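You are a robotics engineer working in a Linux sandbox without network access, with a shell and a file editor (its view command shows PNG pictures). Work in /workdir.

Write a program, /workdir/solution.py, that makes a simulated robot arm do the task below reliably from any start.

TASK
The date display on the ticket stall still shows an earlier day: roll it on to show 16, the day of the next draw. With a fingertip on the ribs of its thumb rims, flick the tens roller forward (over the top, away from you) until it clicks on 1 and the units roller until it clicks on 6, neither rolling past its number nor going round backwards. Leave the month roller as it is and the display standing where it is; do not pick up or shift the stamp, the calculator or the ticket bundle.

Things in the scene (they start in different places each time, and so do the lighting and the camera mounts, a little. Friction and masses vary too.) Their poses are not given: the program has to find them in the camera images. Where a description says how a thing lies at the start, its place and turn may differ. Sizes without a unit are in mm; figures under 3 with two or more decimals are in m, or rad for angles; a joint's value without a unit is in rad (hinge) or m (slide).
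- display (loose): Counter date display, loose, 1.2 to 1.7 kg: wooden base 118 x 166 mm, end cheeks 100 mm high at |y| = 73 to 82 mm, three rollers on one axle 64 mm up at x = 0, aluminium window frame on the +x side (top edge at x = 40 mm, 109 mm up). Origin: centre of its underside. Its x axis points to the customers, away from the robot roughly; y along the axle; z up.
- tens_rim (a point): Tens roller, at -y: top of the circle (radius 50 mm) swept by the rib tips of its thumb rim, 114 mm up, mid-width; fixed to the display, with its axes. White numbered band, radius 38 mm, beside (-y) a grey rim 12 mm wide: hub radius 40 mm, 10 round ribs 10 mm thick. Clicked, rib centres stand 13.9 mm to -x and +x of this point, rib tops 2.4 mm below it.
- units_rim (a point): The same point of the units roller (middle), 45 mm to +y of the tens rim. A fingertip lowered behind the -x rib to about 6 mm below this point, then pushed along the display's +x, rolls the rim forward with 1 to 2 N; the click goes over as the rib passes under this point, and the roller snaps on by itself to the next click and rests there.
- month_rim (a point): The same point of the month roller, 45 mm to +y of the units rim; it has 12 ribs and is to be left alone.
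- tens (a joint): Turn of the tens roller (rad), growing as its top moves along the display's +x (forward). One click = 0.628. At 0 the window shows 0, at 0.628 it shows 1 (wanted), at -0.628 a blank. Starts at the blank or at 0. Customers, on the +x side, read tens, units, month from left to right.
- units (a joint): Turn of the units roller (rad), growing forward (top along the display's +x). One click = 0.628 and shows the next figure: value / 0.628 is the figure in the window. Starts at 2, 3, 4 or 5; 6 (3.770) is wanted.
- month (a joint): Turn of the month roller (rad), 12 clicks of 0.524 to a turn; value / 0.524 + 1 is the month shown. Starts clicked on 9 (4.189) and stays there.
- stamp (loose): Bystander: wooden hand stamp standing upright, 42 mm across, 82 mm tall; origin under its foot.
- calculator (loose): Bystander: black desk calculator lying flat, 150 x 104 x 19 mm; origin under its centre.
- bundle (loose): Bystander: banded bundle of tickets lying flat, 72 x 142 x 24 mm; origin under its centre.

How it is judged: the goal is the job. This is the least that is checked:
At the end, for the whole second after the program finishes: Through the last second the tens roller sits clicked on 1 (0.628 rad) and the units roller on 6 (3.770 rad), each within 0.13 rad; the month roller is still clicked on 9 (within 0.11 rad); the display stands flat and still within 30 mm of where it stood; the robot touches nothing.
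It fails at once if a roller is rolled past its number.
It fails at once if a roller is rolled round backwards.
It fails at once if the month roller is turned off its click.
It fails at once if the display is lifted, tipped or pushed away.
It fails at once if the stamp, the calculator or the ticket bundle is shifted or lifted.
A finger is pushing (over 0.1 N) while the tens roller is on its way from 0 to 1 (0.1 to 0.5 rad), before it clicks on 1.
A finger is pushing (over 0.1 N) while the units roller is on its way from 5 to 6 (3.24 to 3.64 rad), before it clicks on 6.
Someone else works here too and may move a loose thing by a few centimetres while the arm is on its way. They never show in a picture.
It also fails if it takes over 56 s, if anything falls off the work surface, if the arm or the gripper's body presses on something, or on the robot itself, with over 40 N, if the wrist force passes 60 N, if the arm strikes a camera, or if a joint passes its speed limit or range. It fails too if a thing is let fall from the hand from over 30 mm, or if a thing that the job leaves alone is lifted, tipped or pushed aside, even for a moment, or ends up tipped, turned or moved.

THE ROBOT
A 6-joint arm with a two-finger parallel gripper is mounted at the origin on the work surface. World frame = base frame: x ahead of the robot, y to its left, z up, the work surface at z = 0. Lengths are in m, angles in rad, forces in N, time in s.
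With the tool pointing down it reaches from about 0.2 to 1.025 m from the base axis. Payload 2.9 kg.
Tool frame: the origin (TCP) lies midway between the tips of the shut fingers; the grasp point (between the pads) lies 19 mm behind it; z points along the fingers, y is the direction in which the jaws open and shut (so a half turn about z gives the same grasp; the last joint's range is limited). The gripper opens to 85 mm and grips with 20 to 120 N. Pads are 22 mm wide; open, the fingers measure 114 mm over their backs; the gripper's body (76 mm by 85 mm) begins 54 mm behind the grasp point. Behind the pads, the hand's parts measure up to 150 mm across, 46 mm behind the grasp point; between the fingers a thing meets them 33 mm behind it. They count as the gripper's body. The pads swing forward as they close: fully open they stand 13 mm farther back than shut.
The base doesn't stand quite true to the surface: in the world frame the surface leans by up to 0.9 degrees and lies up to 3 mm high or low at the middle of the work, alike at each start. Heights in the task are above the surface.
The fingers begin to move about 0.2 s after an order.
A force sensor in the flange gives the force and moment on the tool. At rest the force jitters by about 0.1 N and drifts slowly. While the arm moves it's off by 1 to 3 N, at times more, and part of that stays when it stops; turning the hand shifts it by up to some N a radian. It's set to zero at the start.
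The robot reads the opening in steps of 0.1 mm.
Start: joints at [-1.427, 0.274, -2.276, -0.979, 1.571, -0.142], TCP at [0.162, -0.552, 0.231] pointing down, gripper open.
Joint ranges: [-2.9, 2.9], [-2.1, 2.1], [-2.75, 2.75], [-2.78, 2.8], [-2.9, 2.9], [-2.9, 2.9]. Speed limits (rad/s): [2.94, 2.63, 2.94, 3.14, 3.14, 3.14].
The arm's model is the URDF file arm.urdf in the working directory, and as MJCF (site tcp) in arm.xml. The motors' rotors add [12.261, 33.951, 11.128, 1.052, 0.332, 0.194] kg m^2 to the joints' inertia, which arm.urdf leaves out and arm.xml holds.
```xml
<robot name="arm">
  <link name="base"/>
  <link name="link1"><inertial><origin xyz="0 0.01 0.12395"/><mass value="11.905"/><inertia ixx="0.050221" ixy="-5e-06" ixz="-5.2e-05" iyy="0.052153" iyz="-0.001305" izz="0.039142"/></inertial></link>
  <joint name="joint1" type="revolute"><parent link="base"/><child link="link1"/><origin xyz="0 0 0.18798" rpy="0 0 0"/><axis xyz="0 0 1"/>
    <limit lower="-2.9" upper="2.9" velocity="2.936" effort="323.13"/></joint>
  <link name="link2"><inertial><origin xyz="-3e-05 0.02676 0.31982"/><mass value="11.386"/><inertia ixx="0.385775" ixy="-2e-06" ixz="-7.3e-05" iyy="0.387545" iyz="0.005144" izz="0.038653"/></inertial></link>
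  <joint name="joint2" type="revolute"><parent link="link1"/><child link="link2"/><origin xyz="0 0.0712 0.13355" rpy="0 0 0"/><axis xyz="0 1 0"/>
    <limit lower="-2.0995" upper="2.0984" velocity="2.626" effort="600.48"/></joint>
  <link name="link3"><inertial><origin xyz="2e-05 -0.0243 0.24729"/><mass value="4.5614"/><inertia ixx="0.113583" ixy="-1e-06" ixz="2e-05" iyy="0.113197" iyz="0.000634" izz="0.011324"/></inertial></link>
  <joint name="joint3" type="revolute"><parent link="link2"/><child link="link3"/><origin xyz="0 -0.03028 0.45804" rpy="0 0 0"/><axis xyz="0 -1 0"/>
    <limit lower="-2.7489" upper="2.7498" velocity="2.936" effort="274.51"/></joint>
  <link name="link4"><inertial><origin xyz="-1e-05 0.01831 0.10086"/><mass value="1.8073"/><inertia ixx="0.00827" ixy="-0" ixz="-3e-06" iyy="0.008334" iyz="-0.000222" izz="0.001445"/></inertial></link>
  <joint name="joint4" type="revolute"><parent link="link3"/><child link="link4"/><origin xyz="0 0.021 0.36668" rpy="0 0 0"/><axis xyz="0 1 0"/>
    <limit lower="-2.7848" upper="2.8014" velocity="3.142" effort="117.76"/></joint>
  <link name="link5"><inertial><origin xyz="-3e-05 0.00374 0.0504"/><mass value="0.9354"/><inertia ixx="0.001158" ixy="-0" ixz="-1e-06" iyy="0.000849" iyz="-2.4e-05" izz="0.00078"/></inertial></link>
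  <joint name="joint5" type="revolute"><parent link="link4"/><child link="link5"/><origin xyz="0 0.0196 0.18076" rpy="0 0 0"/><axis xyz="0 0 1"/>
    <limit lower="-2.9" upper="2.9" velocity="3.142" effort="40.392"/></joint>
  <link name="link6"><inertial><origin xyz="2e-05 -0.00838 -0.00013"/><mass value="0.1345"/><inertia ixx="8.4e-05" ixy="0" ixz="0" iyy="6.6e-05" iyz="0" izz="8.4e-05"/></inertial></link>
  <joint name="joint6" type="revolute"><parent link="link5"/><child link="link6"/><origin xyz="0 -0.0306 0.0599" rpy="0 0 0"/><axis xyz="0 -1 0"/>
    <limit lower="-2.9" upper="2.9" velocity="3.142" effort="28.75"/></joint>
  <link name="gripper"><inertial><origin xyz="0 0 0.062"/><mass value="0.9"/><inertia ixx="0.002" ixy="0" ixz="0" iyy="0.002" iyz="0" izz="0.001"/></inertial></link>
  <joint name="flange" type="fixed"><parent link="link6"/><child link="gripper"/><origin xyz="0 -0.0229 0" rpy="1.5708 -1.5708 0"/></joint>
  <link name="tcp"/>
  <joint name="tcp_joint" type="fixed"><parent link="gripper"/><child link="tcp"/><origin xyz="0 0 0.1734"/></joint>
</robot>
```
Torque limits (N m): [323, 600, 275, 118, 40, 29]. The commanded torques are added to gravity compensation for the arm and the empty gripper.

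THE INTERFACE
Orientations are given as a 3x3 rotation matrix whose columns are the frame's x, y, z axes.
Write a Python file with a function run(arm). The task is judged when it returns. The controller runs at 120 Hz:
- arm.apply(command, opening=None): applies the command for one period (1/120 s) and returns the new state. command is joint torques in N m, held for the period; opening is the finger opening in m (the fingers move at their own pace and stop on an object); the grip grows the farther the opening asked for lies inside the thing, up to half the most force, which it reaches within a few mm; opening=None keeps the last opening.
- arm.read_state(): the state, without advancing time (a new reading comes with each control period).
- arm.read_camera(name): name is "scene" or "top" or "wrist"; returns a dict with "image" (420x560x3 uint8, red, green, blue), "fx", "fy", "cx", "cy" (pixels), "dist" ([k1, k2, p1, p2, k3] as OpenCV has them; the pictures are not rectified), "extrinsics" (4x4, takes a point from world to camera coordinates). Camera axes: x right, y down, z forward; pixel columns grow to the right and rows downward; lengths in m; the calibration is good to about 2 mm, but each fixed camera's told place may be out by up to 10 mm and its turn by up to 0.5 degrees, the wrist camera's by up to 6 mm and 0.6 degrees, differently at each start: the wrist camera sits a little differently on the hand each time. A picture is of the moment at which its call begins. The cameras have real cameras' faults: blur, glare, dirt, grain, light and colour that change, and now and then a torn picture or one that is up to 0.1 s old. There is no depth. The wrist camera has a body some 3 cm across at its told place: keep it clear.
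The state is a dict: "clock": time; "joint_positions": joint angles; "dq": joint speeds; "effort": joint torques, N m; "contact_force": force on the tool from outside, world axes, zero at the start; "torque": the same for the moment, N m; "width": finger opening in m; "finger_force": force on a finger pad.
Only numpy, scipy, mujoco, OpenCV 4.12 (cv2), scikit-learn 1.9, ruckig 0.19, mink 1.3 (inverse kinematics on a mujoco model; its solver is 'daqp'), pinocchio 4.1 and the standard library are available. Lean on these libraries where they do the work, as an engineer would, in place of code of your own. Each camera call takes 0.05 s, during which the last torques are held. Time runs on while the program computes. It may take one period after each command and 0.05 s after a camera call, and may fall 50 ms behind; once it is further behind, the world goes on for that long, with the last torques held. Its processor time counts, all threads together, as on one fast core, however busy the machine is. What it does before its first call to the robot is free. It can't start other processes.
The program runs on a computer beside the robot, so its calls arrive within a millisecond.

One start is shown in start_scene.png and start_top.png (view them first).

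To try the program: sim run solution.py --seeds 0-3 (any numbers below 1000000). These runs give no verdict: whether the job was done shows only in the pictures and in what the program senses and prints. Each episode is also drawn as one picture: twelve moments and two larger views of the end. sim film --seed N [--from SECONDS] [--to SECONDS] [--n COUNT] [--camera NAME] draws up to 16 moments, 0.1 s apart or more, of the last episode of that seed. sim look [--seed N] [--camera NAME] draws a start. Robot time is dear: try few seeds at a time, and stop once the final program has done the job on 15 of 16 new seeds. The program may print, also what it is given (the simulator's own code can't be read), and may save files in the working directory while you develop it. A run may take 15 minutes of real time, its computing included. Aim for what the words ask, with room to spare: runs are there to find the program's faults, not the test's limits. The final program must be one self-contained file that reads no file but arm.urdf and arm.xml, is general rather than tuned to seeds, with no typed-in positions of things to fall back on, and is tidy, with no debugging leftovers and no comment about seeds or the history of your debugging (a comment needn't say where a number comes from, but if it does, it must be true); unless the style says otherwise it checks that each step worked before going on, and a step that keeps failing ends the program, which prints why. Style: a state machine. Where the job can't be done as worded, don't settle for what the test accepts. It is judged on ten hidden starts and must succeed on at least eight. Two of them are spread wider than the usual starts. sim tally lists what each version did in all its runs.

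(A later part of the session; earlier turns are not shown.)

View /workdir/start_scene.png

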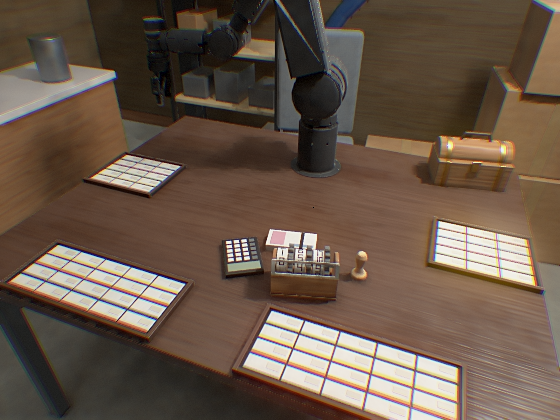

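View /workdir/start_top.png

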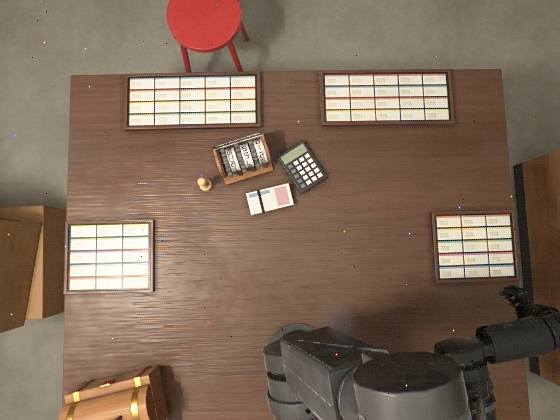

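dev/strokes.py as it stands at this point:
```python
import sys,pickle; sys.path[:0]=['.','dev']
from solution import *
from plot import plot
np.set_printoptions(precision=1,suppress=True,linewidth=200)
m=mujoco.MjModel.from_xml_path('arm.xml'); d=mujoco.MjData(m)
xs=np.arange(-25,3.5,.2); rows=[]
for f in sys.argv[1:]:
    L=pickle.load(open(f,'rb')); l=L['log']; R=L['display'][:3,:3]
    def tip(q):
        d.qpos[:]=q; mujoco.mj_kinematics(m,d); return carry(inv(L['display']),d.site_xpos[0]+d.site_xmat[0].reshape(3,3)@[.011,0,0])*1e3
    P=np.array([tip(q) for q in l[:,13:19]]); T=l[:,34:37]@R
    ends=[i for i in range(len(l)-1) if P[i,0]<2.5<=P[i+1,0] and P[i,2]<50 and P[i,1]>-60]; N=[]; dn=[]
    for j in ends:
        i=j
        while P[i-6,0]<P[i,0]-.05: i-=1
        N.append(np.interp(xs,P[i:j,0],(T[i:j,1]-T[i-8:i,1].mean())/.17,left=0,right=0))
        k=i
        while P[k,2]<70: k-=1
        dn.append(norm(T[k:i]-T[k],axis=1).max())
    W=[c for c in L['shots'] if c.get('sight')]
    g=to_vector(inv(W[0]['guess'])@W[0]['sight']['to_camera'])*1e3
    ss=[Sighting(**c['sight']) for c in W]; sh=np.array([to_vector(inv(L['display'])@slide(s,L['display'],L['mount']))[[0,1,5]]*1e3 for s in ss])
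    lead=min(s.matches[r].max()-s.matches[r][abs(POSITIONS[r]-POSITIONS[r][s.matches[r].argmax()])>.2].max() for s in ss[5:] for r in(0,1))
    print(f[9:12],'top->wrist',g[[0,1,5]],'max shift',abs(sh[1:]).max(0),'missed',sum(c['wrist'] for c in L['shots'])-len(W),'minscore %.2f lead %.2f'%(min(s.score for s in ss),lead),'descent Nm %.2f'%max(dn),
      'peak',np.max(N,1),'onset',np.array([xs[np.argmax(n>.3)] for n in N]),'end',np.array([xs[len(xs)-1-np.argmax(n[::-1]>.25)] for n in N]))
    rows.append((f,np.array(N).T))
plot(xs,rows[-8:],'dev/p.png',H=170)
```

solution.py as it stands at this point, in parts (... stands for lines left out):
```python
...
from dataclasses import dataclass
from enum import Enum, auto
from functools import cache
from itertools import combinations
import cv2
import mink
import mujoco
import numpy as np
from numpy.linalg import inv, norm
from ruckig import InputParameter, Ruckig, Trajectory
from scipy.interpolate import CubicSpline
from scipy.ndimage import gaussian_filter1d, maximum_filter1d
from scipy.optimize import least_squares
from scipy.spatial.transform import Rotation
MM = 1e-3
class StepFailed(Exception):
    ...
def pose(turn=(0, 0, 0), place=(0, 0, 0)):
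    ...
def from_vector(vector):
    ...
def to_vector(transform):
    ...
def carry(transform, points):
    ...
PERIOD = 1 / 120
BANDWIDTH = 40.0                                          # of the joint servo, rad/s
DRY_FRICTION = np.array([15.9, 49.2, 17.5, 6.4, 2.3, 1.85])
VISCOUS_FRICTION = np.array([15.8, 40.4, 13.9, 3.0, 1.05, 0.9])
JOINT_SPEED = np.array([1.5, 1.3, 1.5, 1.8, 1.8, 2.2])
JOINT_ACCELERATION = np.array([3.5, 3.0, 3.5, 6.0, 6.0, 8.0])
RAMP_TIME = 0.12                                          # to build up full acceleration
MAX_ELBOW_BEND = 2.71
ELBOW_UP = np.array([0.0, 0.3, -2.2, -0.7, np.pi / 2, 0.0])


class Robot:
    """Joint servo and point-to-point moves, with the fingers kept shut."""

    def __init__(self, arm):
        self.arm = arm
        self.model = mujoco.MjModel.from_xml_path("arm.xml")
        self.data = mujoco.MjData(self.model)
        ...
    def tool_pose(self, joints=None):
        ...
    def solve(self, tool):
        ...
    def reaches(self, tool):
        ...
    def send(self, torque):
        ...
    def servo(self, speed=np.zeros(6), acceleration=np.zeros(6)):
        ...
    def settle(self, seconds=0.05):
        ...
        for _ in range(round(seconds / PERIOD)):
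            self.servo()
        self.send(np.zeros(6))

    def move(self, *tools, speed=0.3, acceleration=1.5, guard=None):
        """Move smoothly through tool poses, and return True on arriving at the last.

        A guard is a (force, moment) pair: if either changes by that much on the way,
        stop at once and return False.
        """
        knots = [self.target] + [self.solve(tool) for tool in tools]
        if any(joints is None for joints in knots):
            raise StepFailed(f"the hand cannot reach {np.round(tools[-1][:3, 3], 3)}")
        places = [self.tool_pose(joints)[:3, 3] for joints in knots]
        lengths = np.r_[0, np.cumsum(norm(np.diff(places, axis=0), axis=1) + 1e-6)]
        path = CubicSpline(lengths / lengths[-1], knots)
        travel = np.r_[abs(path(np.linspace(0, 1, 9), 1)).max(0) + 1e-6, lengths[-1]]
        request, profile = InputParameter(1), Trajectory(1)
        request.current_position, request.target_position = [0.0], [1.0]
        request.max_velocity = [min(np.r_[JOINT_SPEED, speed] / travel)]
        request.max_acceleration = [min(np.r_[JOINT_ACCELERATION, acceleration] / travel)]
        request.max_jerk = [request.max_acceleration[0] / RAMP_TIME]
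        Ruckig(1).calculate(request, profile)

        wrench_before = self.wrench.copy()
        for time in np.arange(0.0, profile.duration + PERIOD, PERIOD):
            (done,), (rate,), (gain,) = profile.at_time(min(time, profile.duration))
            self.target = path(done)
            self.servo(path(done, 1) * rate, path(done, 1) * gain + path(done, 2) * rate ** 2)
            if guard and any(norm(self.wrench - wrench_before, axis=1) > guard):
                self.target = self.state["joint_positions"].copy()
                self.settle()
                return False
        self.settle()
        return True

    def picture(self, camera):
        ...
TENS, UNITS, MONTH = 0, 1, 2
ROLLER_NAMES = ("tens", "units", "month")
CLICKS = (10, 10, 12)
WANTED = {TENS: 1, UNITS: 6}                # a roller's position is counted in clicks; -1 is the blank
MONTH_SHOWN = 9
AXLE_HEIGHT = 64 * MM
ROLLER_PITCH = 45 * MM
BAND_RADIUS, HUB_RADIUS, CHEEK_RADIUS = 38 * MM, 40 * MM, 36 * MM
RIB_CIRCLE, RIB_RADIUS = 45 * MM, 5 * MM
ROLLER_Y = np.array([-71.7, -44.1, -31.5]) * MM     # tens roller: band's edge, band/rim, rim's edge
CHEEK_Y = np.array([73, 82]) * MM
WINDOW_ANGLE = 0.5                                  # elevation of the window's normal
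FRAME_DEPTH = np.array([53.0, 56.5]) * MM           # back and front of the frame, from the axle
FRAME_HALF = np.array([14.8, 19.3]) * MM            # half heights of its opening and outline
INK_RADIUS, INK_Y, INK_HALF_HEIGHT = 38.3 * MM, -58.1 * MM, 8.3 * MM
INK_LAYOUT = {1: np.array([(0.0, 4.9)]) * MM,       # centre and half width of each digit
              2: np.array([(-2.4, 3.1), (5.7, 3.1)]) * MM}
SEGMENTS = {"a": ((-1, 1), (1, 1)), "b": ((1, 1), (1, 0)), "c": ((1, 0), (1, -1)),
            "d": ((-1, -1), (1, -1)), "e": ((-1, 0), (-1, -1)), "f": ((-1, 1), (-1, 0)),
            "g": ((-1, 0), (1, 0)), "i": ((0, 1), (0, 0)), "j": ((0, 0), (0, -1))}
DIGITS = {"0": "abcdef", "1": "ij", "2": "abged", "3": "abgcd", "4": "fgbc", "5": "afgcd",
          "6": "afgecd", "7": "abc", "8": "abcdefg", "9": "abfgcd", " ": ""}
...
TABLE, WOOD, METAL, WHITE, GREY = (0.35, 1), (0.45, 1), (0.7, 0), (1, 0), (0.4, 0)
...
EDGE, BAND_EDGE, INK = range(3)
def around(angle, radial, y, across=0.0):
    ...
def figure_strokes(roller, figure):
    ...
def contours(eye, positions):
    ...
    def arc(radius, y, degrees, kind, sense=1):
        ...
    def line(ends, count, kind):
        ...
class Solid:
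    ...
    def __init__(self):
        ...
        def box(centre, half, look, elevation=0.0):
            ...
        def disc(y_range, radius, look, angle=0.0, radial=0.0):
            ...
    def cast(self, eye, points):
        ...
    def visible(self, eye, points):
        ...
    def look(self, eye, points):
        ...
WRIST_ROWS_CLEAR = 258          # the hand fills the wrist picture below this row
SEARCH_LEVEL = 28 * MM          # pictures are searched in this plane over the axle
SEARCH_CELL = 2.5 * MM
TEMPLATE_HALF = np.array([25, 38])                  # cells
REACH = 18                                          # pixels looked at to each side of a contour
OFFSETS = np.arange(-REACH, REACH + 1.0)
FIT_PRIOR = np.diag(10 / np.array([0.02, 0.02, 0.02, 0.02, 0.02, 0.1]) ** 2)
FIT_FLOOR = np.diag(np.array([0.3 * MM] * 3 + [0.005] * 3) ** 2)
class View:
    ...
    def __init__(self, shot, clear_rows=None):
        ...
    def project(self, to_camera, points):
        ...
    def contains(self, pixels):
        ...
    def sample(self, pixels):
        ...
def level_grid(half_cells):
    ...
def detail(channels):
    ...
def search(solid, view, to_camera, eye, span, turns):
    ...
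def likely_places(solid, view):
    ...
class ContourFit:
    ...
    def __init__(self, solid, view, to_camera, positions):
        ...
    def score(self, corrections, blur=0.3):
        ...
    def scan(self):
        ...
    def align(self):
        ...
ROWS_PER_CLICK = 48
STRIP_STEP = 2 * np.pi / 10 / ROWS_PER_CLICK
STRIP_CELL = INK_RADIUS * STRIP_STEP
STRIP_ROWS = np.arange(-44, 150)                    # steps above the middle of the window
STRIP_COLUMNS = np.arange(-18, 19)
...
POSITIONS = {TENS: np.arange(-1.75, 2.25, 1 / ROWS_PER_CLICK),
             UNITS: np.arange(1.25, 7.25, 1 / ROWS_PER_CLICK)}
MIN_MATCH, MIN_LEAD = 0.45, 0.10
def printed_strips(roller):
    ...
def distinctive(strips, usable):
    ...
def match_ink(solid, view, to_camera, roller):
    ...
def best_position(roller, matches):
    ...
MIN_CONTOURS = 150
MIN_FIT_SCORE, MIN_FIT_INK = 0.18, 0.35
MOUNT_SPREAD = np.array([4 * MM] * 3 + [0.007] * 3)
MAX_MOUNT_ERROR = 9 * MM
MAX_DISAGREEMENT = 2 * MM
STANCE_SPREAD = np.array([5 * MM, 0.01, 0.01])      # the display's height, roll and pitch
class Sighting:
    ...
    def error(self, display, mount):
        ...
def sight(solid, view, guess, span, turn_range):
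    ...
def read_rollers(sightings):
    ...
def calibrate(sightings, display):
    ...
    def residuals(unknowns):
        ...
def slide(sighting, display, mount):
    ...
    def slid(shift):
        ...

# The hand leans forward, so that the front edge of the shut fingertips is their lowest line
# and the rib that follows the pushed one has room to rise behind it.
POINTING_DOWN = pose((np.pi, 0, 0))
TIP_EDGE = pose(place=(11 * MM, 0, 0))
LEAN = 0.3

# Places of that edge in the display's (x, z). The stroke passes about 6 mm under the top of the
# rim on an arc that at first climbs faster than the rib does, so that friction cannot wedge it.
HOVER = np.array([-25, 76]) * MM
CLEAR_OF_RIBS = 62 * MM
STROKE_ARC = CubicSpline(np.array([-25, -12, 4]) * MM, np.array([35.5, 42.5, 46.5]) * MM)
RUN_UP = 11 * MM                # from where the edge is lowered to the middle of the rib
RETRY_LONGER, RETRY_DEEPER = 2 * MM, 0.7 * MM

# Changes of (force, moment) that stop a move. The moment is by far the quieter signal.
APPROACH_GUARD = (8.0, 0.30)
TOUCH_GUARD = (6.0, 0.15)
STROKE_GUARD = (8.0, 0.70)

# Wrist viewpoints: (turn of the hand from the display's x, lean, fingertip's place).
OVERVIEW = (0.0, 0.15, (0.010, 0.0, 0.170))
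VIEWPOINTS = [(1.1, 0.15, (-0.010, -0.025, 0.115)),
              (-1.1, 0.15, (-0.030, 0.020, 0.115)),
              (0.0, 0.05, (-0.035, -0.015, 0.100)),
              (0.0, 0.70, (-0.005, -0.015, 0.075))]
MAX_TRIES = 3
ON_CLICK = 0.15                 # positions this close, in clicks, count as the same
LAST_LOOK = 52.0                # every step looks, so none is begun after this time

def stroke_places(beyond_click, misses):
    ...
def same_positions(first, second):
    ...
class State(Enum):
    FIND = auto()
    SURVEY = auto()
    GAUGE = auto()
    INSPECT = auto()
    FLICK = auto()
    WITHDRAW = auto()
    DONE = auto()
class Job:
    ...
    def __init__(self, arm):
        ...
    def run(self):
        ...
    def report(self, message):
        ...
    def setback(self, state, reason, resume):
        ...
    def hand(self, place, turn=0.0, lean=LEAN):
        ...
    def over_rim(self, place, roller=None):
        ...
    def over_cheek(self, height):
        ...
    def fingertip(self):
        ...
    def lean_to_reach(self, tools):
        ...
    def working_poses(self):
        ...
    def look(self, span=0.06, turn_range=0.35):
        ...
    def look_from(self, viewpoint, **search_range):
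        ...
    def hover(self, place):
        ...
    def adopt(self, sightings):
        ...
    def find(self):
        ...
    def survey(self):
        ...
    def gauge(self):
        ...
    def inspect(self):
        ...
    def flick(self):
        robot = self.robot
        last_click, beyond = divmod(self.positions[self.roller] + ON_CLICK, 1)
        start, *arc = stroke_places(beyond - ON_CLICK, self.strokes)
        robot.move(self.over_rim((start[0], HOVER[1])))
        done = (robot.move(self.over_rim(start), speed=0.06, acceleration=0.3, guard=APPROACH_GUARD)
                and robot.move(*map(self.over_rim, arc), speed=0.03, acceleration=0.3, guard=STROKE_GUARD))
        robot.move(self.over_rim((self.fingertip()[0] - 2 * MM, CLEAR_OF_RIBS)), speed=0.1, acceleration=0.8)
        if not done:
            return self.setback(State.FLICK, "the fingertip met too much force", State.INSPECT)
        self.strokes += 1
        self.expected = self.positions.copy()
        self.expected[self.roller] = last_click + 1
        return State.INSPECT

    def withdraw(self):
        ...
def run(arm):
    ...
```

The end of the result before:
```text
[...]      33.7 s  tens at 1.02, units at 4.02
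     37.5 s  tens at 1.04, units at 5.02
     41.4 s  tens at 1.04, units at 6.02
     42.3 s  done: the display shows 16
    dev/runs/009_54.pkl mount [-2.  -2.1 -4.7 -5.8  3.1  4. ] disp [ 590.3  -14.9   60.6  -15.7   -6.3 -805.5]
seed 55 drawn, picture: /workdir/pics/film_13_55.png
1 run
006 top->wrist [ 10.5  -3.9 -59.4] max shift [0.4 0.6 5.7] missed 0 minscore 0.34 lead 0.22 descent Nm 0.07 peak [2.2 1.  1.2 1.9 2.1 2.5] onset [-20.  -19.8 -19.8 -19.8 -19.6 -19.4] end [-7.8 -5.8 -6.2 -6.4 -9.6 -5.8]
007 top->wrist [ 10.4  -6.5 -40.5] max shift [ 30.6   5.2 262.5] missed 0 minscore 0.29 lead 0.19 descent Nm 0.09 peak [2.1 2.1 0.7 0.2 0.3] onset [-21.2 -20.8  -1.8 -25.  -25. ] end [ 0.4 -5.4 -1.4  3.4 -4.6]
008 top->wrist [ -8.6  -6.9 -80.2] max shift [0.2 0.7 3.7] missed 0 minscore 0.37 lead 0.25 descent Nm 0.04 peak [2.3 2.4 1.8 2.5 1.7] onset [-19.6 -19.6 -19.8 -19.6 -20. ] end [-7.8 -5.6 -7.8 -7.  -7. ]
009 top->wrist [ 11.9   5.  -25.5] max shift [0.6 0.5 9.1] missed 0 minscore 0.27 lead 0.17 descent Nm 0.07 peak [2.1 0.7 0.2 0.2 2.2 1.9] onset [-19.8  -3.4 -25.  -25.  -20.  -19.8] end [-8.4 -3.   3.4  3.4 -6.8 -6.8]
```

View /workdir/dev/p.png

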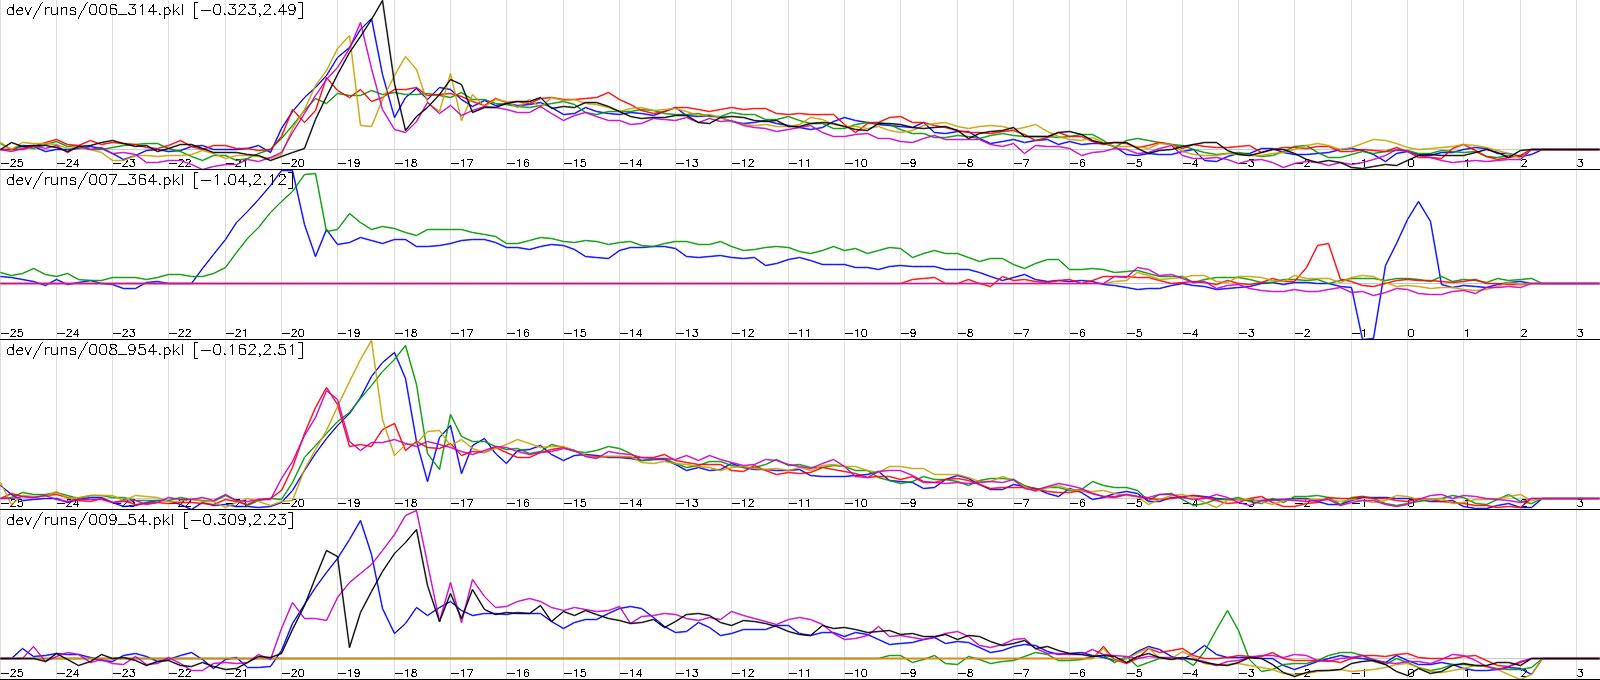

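```bash
cd /workdir; python3 dev/show.py dev/runs/007*.pkl 13 34; sim film --seed 28 --from 14.2 --to 16.0 --n 16 --camera wrist
```

View /workdir/dev/p.png

```text
picture: /workdir/pics/part_1_28.png
Traceback (most recent call last):
  File "/workdir/dev/show.py", line 20, in <module>
    cv2.putText(im,f"{c['t']:.1f} {s['score']:.2f} {[best_figure(r,s['matches'][r]) for r in (0,1)]}",(5,290),0,.6,(0,255,0),2)
                                                     ^^^^^^^^^^^
NameError: name 'best_figure' is not defined
```

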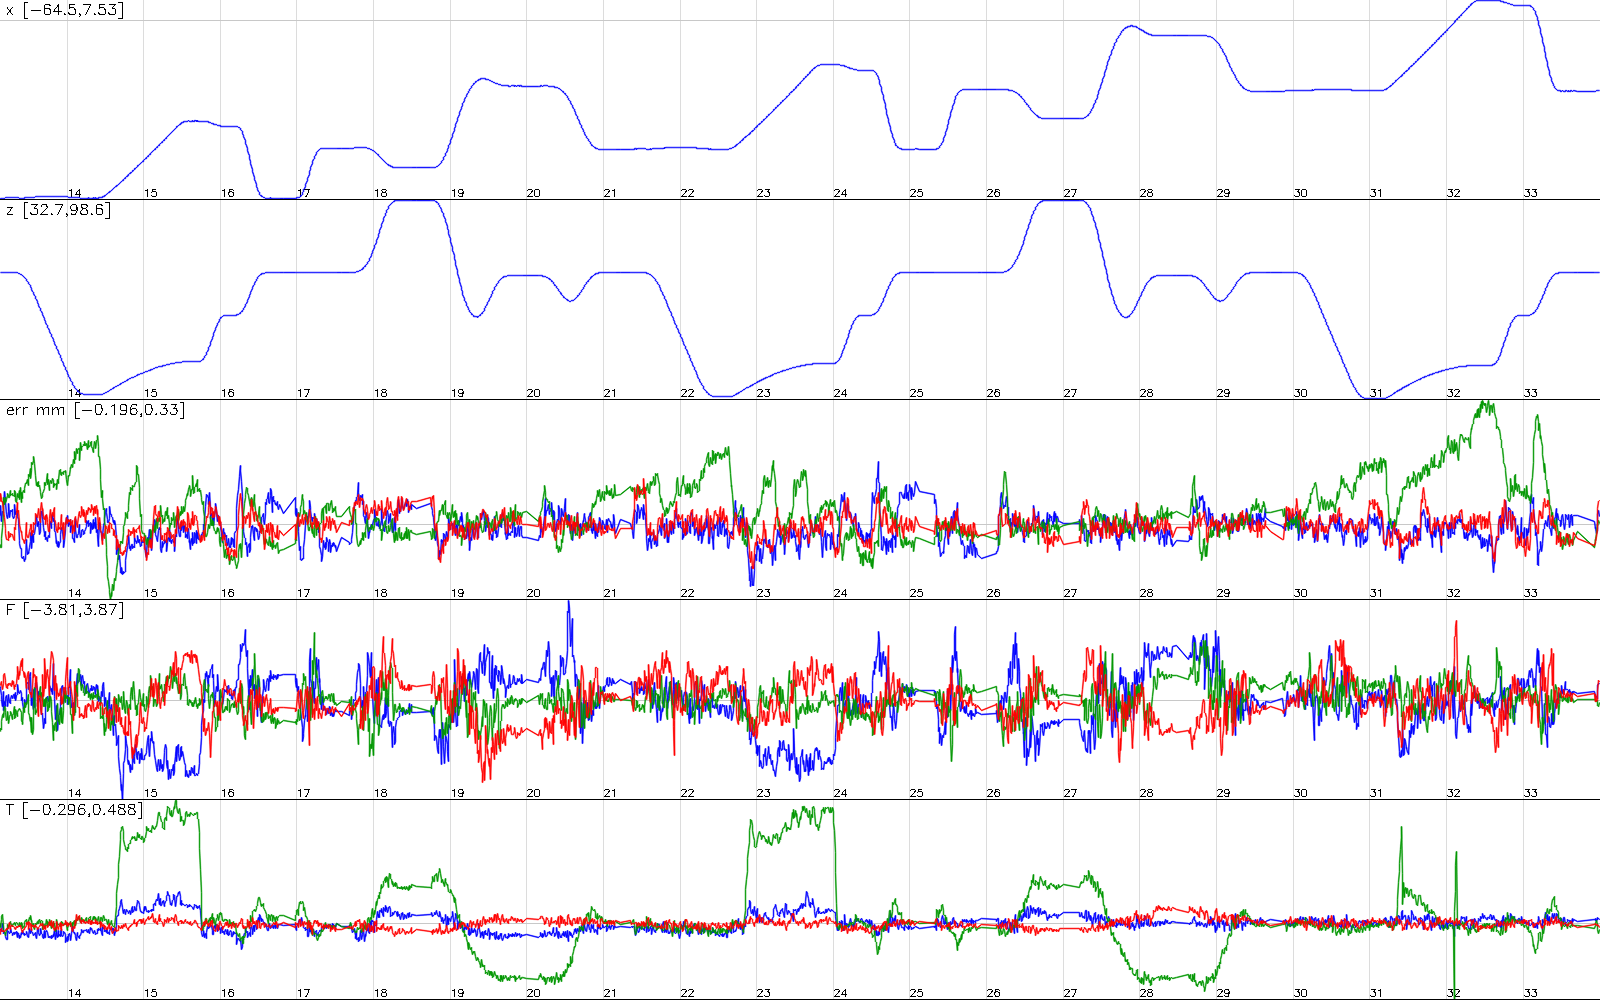

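View /workdir/pics/part_1_28.png

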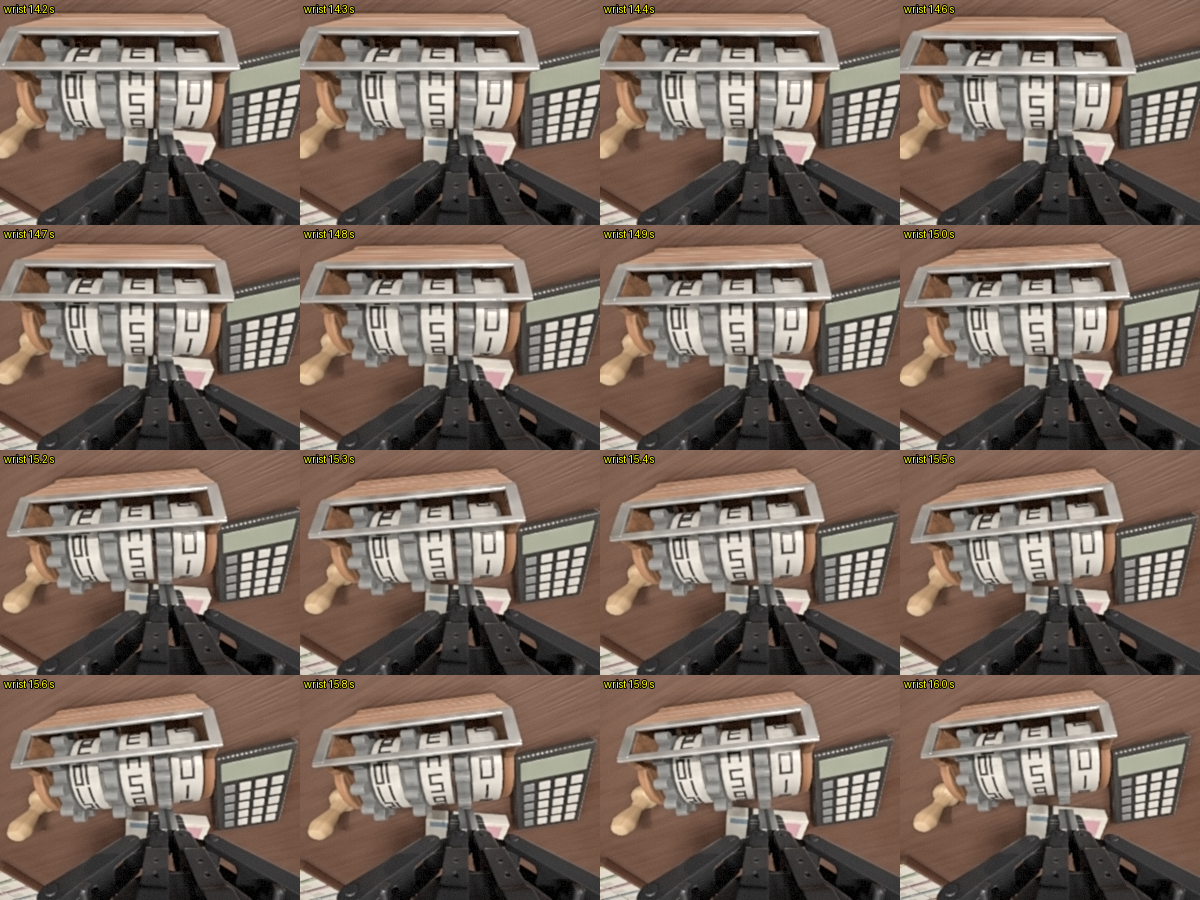

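```bash
cd /workdir; cat > dev/exp.py <<'E'

POSITIONS[TENS]=np.arange(-2,3,1/48); POSITIONS[UNITS]=np.arange(0,10,1/48)
STROKE_ARC = CubicSpline(np.array([-25, -12, 7]) * MM, np.array([35.5, 42.5, 45.7]) * MM)
LAST_LOOK=54
def _inspect(self):
    r=self.robot; out=[]
    plan=[(0,.1),(0,.06),(0,.15),(0,.1),(0,.06),(0,.15),(1,.1),(1,.1),(1,.06),(1,.15),(0,.1),(0,.06),(0,.15),(0,.1),(0,.1),(0,.1),(0,.1),(0,.1)]
    for self.roller,v in plan:
        if r.state['clock']>51.5: break
        r.move(self.over_rim(HOVER)); s=self.look(); b=self.display; self.display=slide(s,b,self.mount)
        pos=[POSITIONS[k][s.matches[k].argmax()] for k in (0,1)]
        print('   moved',np.round(to_vector(inv(b)@self.display)[[0,1,5]]*1e3,1),'pos',np.round(pos,2))
        start,*arc=stroke_places((pos[self.roller]+.15)%1-.15,0); start=start if start[0]>-22 else np.array([-.027,.0345])
        r.move(self.over_rim(start),speed=.1,acceleration=.8,guard=APPROACH_GUARD); i=len(_L['log'])
        ok=r.move(*map(self.over_rim,arc),speed=v,acceleration=2.0,guard=(12,1.2))
        l=np.array(_L['log'][i-4:]); print(self.roller,v,ok,np.round((l[4:60,34:37]-l[:4,34:37].mean(0))@self.display[:3,1]/.17,1).tolist())
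        r.move(self.over_rim((self.fingertip()[0]-.002,CLEAR_OF_RIBS)),speed=.2,acceleration=1.5)
    r.move(self.over_rim(HOVER)); s=self.look(); print('   moved',np.round(to_vector(inv(self.display)@slide(s,self.display,self.mount))[[0,1,5]]*1e3,1),[POSITIONS[k][s.matches[k].argmax()] for k in (0,1)])
    return State.DONE
Job.inspect=_inspect
E
cat solution.py dev/hook.py dev/exp.py > dev/e.py; sim run dev/e.py --seeds 28 | sed 's/, / /g'
```

```text
seed 28: ran (53.96 s 4.48 s of it while the program computed)
  peaks (forces smoothed over 0.04 s; joint_speed as a share of its limit): {'wrist_N': 3.89 'joint_speed': 0.7}
  printed:
      8.1 s  the middle of the axle is at [0.554 0.063 0.061]
     12.2 s  touched the cheek -1.5 mm from where it was seen
       moved [ 0.3 -0.1  1.1] pos [-1.04  3.56]
    0 0.1 True [-0.0 0.0 -0.1 0.1 0.1 0.2 0.3 0.2 0.2 0.2 0.2 0.3 0.4 0.3 0.3 0.2 0.1 0.5 1.5 2.5 2.0 0.6 1.3 1.9 1.5 0.7 0.7 1.1 0.9 0.9 0.8 0.9 0.7 0.7 0.7 0.7 0.5 0.6 0.6 0.5 0.3 0.2 0.2 0.1 -0.0 -0.1 -0.1 -0.1 -0.2 -0.3 -0.2 -0.3 -0.4 -0.4 -0.4 -0.4]
       moved [ 0.1 -0.   0.2] pos [-0.02  3.56]
    0 0.06 True [0.0 0.1 0.1 0.1 0.1 0.2 0.2 0.3 0.2 0.3 0.3 0.3 0.2 0.1 -0.0 0.1 0.1 0.1 0.0 0.8 1.1 1.3 1.3 0.8 1.1 1.0 0.9 1.1 1.2 1.0 0.8 0.9 0.9 0.9 0.6 0.7 0.7 0.7 0.6 0.5 0.5 0.5 0.5 0.6 0.5 0.5 0.4 0.6 0.6 0.5 0.3 0.2 0.2 0.3 0.2 0.1]
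       moved [0.  0.1 1.5] pos [0.96 3.56]
    0 0.15 True [-0.1 -0.1 -0.0 0.1 0.1 0.1 0.2 0.2 0.1 0.1 0.2 0.1 0.2 0.4 0.4 0.2 0.4 1.9 1.9 1.9 2.1 2.8 1.4 0.6 1.3 0.9 1.1 1.3 0.7 0.9 0.5 0.5 0.4 0.2 0.2 -0.0 -0.2 -0.2 -0.3 -0.4 -0.3 -0.5 -0.5 -0.6 -0.5 -0.4 -0.4 -0.4 -0.4 -0.3 -0.3 -0.2 -0.2 -0.2 -0.2 -0.0]
       moved [-0.  -0.  -1.2] pos [1.98 3.56]
    0 0.1 True [-0.0 0.0 -0.0 -0.0 0.1 0.2 0.3 0.2 0.1 0.2 0.3 0.4 0.3 0.3 0.3 0.3 0.3 0.4 1.2 2.3 2.2 1.1 1.3 1.2 0.9 0.9 1.0 1.0 1.1 0.9 0.8 0.8 0.8 1.0 0.8 0.5 0.5 0.3 0.3 0.3 0.2 0.2 0.2 -0.0 0.1 -0.1 -0.1 -0.0 0.0 -0.1 -0.2 -0.4 -0.4 -0.3 -0.3 -0.2]
       moved [ 0.2 -0.   2.1] pos [2.98 3.56]
    0 0.06 True [-0.0 -0.0 -0.0 0.0 0.1 0.1 0.2 0.2 0.0 0.1 0.2 0.2 0.2 0.2 0.1 0.1 0.1 0.1 -0.1 0.8 1.1 1.6 2.2 2.3 0.5 0.6 1.0 0.9 0.9 1.2 0.8 0.8 1.0 0.8 0.8 0.7 0.6 0.7 0.5 0.4 0.5 0.7 0.7 0.5 0.5 0.6 0.5 0.5 0.4 0.4 0.3 0.3 0.3 0.1 0.1 0.1]
       moved [ 0.1 -0.   0.3] pos [-1.04  3.56]
    0 0.15 True [0.1 0.0 -0.0 0.0 0.2 0.1 0.2 0.2 0.2 0.2 0.3 0.2 0.2 0.4 0.4 0.4 0.3 1.4 2.0 1.7 1.3 1.6 1.5 1.3 1.4 1.1 1.1 1.0 0.8 0.7 0.6 0.5 0.5 0.1 0.1 -0.1 -0.1 -0.3 -0.3 -0.3 -0.5 -0.4 -0.5 -0.5 -0.4 -0.3 -0.3 -0.1 -0.1 -0.2 -0.2 -0.1 -0.1 -0.0 -0.0 0.0]
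       moved [ 0.2 -0.3  1.3] pos [-0.02  3.56]
    1 0.1 True [-0.0 0.0 -0.0 0.1 0.1 0.2 0.3 0.2 0.2 0.2 0.3 0.4 0.6 0.5 0.1 0.1 0.1 0.1 0.1 0.1 0.6 0.3 0.0 -0.0 -0.3 -0.1 -0.1 -0.1 -0.2 -0.3 -0.2 -0.3 -0.3 -0.3 -0.3 -0.2 -0.1 -0.1 0.0 0.0 0.0 0.0 0.1 0.2 0.2 0.1 0.1 0.1 0.2 0.2 0.1]
       moved [0.  0.  0.2] pos [-0.02  3.96]
    1 0.1 True [0.0 0.0 0.0 0.1 0.1 0.2 0.3 0.2 0.2 0.2 0.1 0.1 0.2 0.2 0.2 0.3 0.3 1.5 2.7 1.6 1.5 2.4 0.6 1.6 0.7 1.1 1.0 0.9 1.1 0.7 1.0 0.5 1.0 0.7 0.9 0.6 0.9 0.5 0.5 0.4 0.3 0.3 0.1 0.1 0.0 -0.2 0.0 -0.0 0.0 -0.2 -0.3 -0.5 -0.5 -0.4 -0.3 -0.2]
       moved [-0.   0.  -0.3] pos [-0.02  4.98]
    1 0.06 True [0.0 -0.0 0.0 0.1 0.1 0.2 0.2 0.2 0.2 0.2 0.4 0.3 0.1 0.1 0.1 0.0 -0.1 -0.1 -0.1 1.0 1.1 1.7 2.2 2.8 0.3 0.8 1.0 1.4 1.9 2.2 0.1 1.2 0.4 1.0 0.6 0.8 0.6 0.7 0.6 0.6 0.5 0.5 0.6 0.8 0.6 0.7 0.4 0.4 0.3 0.4 0.5 0.3 0.2 0.3 0.2 0.2]
       moved [ 0. -0.  0.] pos [-0.02  5.98]
    1 0.15 True [0.0 0.1 0.1 0.1 0.2 0.3 0.2 0.2 0.1 0.2 0.2 0.3 0.4 0.4 0.4 0.3 0.7 1.4 2.8 1.2 1.7 1.5 1.1 1.6 1.1 1.2 0.8 1.0 0.8 0.9 0.4 0.5 0.4 0.2 0.1 -0.1 -0.2 -0.3 -0.3 -0.3 -0.5 -0.5 -0.5 -0.4 -0.5 -0.4 -0.4 -0.4 -0.2 -0.2 -0.3 -0.1 -0.1 -0.1 -0.1 -0.0]
       moved [-0.2  0.3 -1. ] pos [-0.02  6.98]
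    0 0.1 True [0.0 0.0 0.0 0.1 0.1 0.3 0.2 0.2 0.2 0.3 0.2 0.3 0.3 0.4 0.3 0.2 0.1 0.1 1.0 2.2 2.9 1.0 0.9 1.3 1.1 0.9 1.0 0.7 0.8 1.0 0.7 0.7 0.7 0.6 0.8 0.3 0.5 0.5 0.5 0.4 0.1 0.2 0.2 0.1 0.0 -0.2 -0.2 -0.2 -0.1 -0.1 -0.3 -0.5 -0.6 -0.4 -0.4 -0.4]
       moved [0.1 0.  2. ] pos [0.96 6.98]
    0 0.06 True [-0.0 -0.0 -0.0 0.1 0.1 0.1 0.1 0.1 0.2 0.2 0.1 0.1 0.0 -0.1 -0.1 -0.1 -0.1 -0.2 -0.2 0.6 1.1 1.7 2.2 1.6 0.2 0.9 1.1 0.6 1.0 0.6 0.6 0.6 0.8 0.7 0.7 0.7 0.5 0.5 0.5 0.5 0.5 0.5 0.4 0.4 0.4 0.3 0.2 0.3 0.2 0.2 0.2 0.1 0.2 0.0 0.0 -0.0]
       moved [ 0.  0. -1.] pos [1.98 6.98]
    0 0.15 True [0.0 -0.0 -0.0 0.0 0.2 0.1 0.3 0.3 0.1 0.1 0.2 0.2 0.3 0.4 0.5 0.4 0.6 1.3 2.1 3.0 1.6 1.0 1.0 1.2 1.8 1.3 0.8 1.1 0.9 0.9 0.8 0.1 0.3 0.2 -0.1 0.0 -0.2 -0.2 -0.1 -0.3 -0.6 -0.5 -0.5 -0.4 -0.4 -0.3 -0.1 -0.2 -0.1 -0.1 -0.1 -0.2 -0.1 -0.1 -0.1 0.0]
       moved [ 0.2 -0.   2.6] pos [2.98 6.98]
    0 0.1 True [-0.1 0.0 -0.0 0.0 0.2 0.2 0.2 0.2 0.1 0.1 0.3 0.3 0.3 0.3 0.3 0.2 0.3 0.5 1.5 2.7 1.6 0.9 1.0 1.0 0.9 1.0 1.0 1.0 0.9 0.9 0.8 0.8 0.6 0.6 0.6 0.6 0.4 0.4 0.4 0.2 0.1 0.2 0.2 0.2 0.1 -0.1 -0.1 -0.2 -0.2 -0.3 -0.3 -0.4 -0.4 -0.5 -0.6 -0.5]
       moved [ 0.1 -0.   0.3] pos [-1.04  6.98]
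    0 0.1 True [0.0 -0.0 -0.0 0.0 0.1 0.1 0.2 0.2 0.2 0.2 0.3 0.4 0.4 0.3 0.2 0.2 0.2 0.8 1.5 2.4 1.7 1.1 1.3 0.9 0.9 1.1 1.0 1.1 0.9 0.7 0.9 0.7 0.7 0.7 0.6 0.5 0.5 0.6 0.4 0.1 0.2 0.0 0.1 0.0 -0.1 -0.0 -0.1 -0.2 -0.1 -0.3 -0.3 -0.5 -0.5 -0.5 -0.6 -0.5]
       moved [ 0.1 -0.   0.3] [np.float64(-0.020833333333340365) np.float64(6.979166666666666)]
     52.5 s  done: the display shows 16
    dev/runs/010_383.pkl mount [-2.5 -2.1  2.5  7.   0.9  4.4] disp [ 554.3   62.9   61.2  -13.9   -6.7 -422.2]
seed 28 drawn picture: /workdir/pics/film_14_28.png
1 run
```

```bash
cd /workdir; python3 - <<'E'
s=open('solution.py').read()
def rep(a,b):
    global s
    assert s.count(a)==1,a
    s=s.replace(a,b)
def between(a,b,new):
    global s
    i=s.index(a); j=s.index(b,i); s=s[:i]+new+s[j:]
rep('''        A guard is a (force, moment) pair: if either changes by that much on the way,
        stop at once and return False.
''','''        If a guard is given and trips on the way, stop at once and return False.
''')
rep("            if guard and any(norm(self.wrench - wrench_before, axis=1) > guard):","            if guard and guard.trips(done, *norm(self.wrench - wrench_before, axis=1)):")
rep('''class Robot:''','''@dataclass(frozen=True)
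class Guard:
    """Changes in the load on the tool that stop a move. The moment is the quieter signal."""
    force: float
    moment: float
    late_moment: float = np.inf             # a tighter limit for the second half of the move

    def trips(self, done, force, moment):
        return force > self.force or moment > self.moment or (done > 0.5 and moment > self.late_moment)


class Robot:''')
between("# Places of that edge in","# Wrist viewpoints",'''# Places of that edge in the display's (x, z). The stroke passes about 6 mm under the top of the
# rim on an arc that at first climbs faster than the rib does, so that friction cannot wedge it.
# It ends just short of the next click, which carries on a roller that is slow to snap.
HOVER = np.array([-27, 76]) * MM
CLEAR_OF_RIBS = 62 * MM
STROKE_ARC = CubicSpline(np.array([-25, -12, 7]) * MM, np.array([35.5, 42.5, 45.7]) * MM)
RUN_UP = 13 * MM                # from where the edge is lowered to the middle of the rib
RETRY_LONGER, RETRY_DEEPER = 1.5 * MM, 0.7 * MM
# Breaking out of a click can take as much force as sliding the display does. In a brisk
# stroke the display's inertia holds it for that moment.
STROKE_SPEED = 0.1

APPROACH_GUARD = Guard(8.0, 0.30)
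TOUCH_GUARD = Guard(6.0, 0.15)
STROKE_GUARD = Guard(9.0, 0.90, late_moment=0.25)   # still loaded half way: the roller is stuck

''')
between("        done = (robot.move(self.over_rim(start)","        if not done:",'''        done = (robot.move(self.over_rim(start), speed=0.07, acceleration=0.4, guard=APPROACH_GUARD)
                and robot.move(*map(self.over_rim, arc), speed=STROKE_SPEED, acceleration=2.0,
                               guard=STROKE_GUARD))
        lifted = self.over_rim((self.fingertip()[0] - 2 * MM, CLEAR_OF_RIBS))
        robot.move(lifted, speed=0.1, acceleration=0.8)
''')
open('solution.py','w').write(s)
b=open('dev/strokes.py').read()
b=b.replace("xs=np.arange(-25,3.5,.2)","xs=np.arange(-27,6,.2)").replace("P[i,0]<2.5<=P[i+1,0]","P[i,0]<5<=P[i+1,0]")
open('dev/strokes.py','w').write(b)
E
cat solution.py dev/hook.py > dev/s.py; sim run dev/s.py --seeds 28; sim run dev/s.py --seeds 100-104;  python3 dev/strokes.py dev/runs/01[1-9]*
```

View /workdir/dev/p.png

```text
seed 28: ran (30.69 s, 2.42 s of it while the program computed)
  peaks (forces smoothed over 0.04 s; joint_speed as a share of its limit): {'wrist_N': 3.93, 'joint_speed': 0.7}
  printed:
      8.2 s  the middle of the axle is at [0.554 0.063 0.061]
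     12.3 s  touched the cheek -1.5 mm from where it was seen
     13.0 s  tens at -1.04, units at 3.56
     16.1 s  tens at -0.04, units at 3.56
     19.1 s  tens at 0.96, units at 3.56
     22.3 s  tens at 0.96, units at 3.96
     25.4 s  tens at 0.96, units at 4.96
     28.5 s  tens at 0.96, units at 5.98
     29.4 s  done: the display shows 16
    dev/runs/011_628.pkl mount [-2.5 -2.   2.5  7.2  1.   4.7] disp [ 553.9   62.8   61.2  -14.    -6.9 -424.4]
seed 28 drawn, picture: /workdir/pics/film_15_28.png
1 run
seed 100: ran (27.07 s, 2.06 s of it while the program computed)
  peaks (forces smoothed over 0.04 s; joint_speed as a share of its limit): {'wrist_N': 2.37, 'joint_speed': 0.7}
  printed:
      7.9 s  the middle of the axle is at [ 0.575 -0.015  0.061]
     11.7 s  touched the cheek +0.1 mm from where it was seen
     12.4 s  tens at 0.02, units at 3.52
     15.5 s  tens at 1.02, units at 3.52
     18.7 s  tens at 1.02, units at 4.00
     21.8 s  tens at 1.02, units at 5.02
     24.8 s  tens at 1.02, units at 6.02
     25.8 s  done: the display shows 16
    dev/runs/012_7.pkl mount [-1.1  4.   0.5 -2.9  4.3  7.8] disp [ 575.1  -15.2   60.7  -16.5  -10.  -737.9]
seed 101: ran (30.79 s, 2.39 s of it while the program computed)
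  peaks (forces smoothed over 0.04 s; joint_speed as a share of its limit): {'wrist_N': 2.93, 'joint_speed': 0.7}
  printed:
      7.9 s  the middle of the axle is at [ 0.58  -0.18   0.064]
     11.9 s  touched the cheek -1.3 mm from where it was seen
     12.6 s  tens at -1.00, units at 3.00
     15.7 s  tens at -0.00, units at 3.00
     18.8 s  tens at 1.00, units at 3.00
     22.3 s  tens at 1.02, units at 4.00
     25.4 s  tens at 1.02, units at 5.00
     28.6 s  tens at 1.02, units at 6.00
     29.5 s  done: the display shows 16
    dev/runs/013_818.pkl mount [-0.2  2.7 -0.  -3.1  2.1  4.2] disp [ 580.3 -180.1   64.5  -13.5   -4.5 -314.2]
seed 102: ran (30.77 s, 2.38 s of it while the program computed)
  peaks (forces smoothed over 0.04 s; joint_speed as a share of its limit): {'wrist_N': 3.02, 'joint_speed': 0.7}
  printed:
      8.1 s  the middle of the axle is at [0.567 0.032 0.061]
     12.0 s  touched the cheek -0.6 mm from where it was seen
     12.7 s  tens at -0.00, units at 2.00
     15.8 s  tens at 1.00, units at 2.00
     19.3 s  tens at 0.98, units at 2.98
     22.4 s  tens at 0.98, units at 3.98
     25.4 s  tens at 0.98, units at 4.98
     28.5 s  tens at 0.98, units at 6.00
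     29.5 s  done: the display shows 16
    dev/runs/014_61.pkl mount [-1.2 -2.4  5.2  2.3  2.6  3.4] disp [ 567.6   31.6   60.7  -17.    -9.7 -424.5]
seed 103: ran (34.1 s, 2.63 s of it while the program computed)
  peaks (forces smoothed over 0.04 s; joint_speed as a share of its limit): {'wrist_N': 3.12, 'joint_speed': 0.7}
  printed:
      7.9 s  the middle of the axle is at [ 0.469 -0.136  0.064]
     11.9 s  touched the cheek -0.9 mm from where it was seen
     12.6 s  tens at -0.98, units at 2.00
     15.7 s  tens at 0.02, units at 2.02
     18.9 s  tens at 1.00, units at 2.00
     22.4 s  tens at 1.00, units at 3.00
     25.5 s  tens at 1.00, units at 4.00
     28.6 s  tens at 1.00, units at 5.02
     31.8 s  tens at 1.00, units at 6.00
     32.8 s  done: the display shows 16
    dev/runs/015_212.pkl mount [ 2.6  1.8  1.5 -6.3  2.2  5.4] disp [ 468.8 -136.2   63.7  -15.8  -10.   -51.2]
seed 104: ran (30.99 s, 2.48 s of it while the program computed)
  peaks (forces smoothed over 0.04 s; joint_speed as a share of its limit): {'wrist_N': 3.62, 'joint_speed': 0.7}
  printed:
      8.1 s  the middle of the axle is at [0.533 0.101 0.061]
     12.3 s  touched the cheek -1.8 mm from where it was seen
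     13.0 s  tens at -1.00, units at 3.00
     16.1 s  tens at -0.00, units at 3.00
     19.1 s  tens at 1.00, units at 3.00
     22.5 s  tens at 0.98, units at 3.98
     25.6 s  tens at 1.00, units at 5.00
     28.6 s  tens at 1.00, units at 6.00
     29.7 s  done: the display shows 16
    dev/runs/016_199.pkl mount [-2.   3.2  0.6  0.4  3.3  6. ] disp [ 533.3  100.7   60.8  -16.8   -5.7 -555.1]
seed 100 drawn, picture: /workdir/pics/film_20_100.png
seed 101 drawn, picture: /workdir/pics/film_20_101.png
seed 102 drawn, picture: /workdir/pics/film_20_102.png
seed 103 drawn, picture: /workdir/pics/film_20_103.png
seed 104 drawn, picture: /workdir/pics/film_20_104.png
5 run
011 top->wrist [ 10.4  -6.5 -40.5] max shift [0.8 0.4 5.5] missed 0 minscore 0.29 lead 0.27 descent Nm 0.06 peak [2.3 2.3 1.6 1.8 2.2] onset [-21.  -26.2 -11.  -24.4 -25.8] end [-7.4 -5.  -1.  -3.  -2.8]
012 top->wrist [-9.8 10.8 34.8] max shift [0.2 0.8 7. ] missed 0 minscore 0.32 lead 0.30 descent Nm 0.05 peak [2.4 1.7 2.1 1.7] onset [-20.  -11.6 -25.6 -25.2] end [-3.2  3.2 -2.4 -3. ]
013 top->wrist [-0.4  1.6 72.7] max shift [0.9 0.4 4.5] missed 0 minscore 0.33 lead 0.24 descent Nm 0.11 peak [2.  2.7 2.  2.5 1.4] onset [-21.  -20.8 -20.2 -26.4 -24.8] end [-4.2 -3.  -4.2 -0.8 -2. ]
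014 top->wrist [ -7.   -9.7 -44.1] max shift [0.7 0.4 7.2] missed 0 minscore 0.30 lead 0.25 descent Nm 0.04 peak [2.4 2.2 2.3 2.3 2.2] onset [-26.2 -20.8 -25.4 -25.4 -25.6] end [-4.  -4.  -3.2 -3.2 -3. ]
015 top->wrist [ -6.7 -16.4 -61.3] max shift [ 0.3  0.7 10.2] missed 0 minscore 0.30 lead 0.25 descent Nm 0.12 peak [2.3 2.2 2.  2.1 2.1 1.8] onset [-24.8 -25.8 -26.4 -26.4 -25.2 -19.4] end [-2.6 -2.8 -0.4 -0.6 -3.  -2.6]
016 top->wrist [  7.5   2.5 -39.1] max shift [0.7 0.4 5.2] missed 0 minscore 0.35 lead 0.22 descent Nm 0.06 peak [1.2 2.2 1.6 2.1 2.6] onset [-21.  -26.4 -26.  -26.2 -20.6] end [-4.6 -4.8 -3.  -3.8 -4.4]
```

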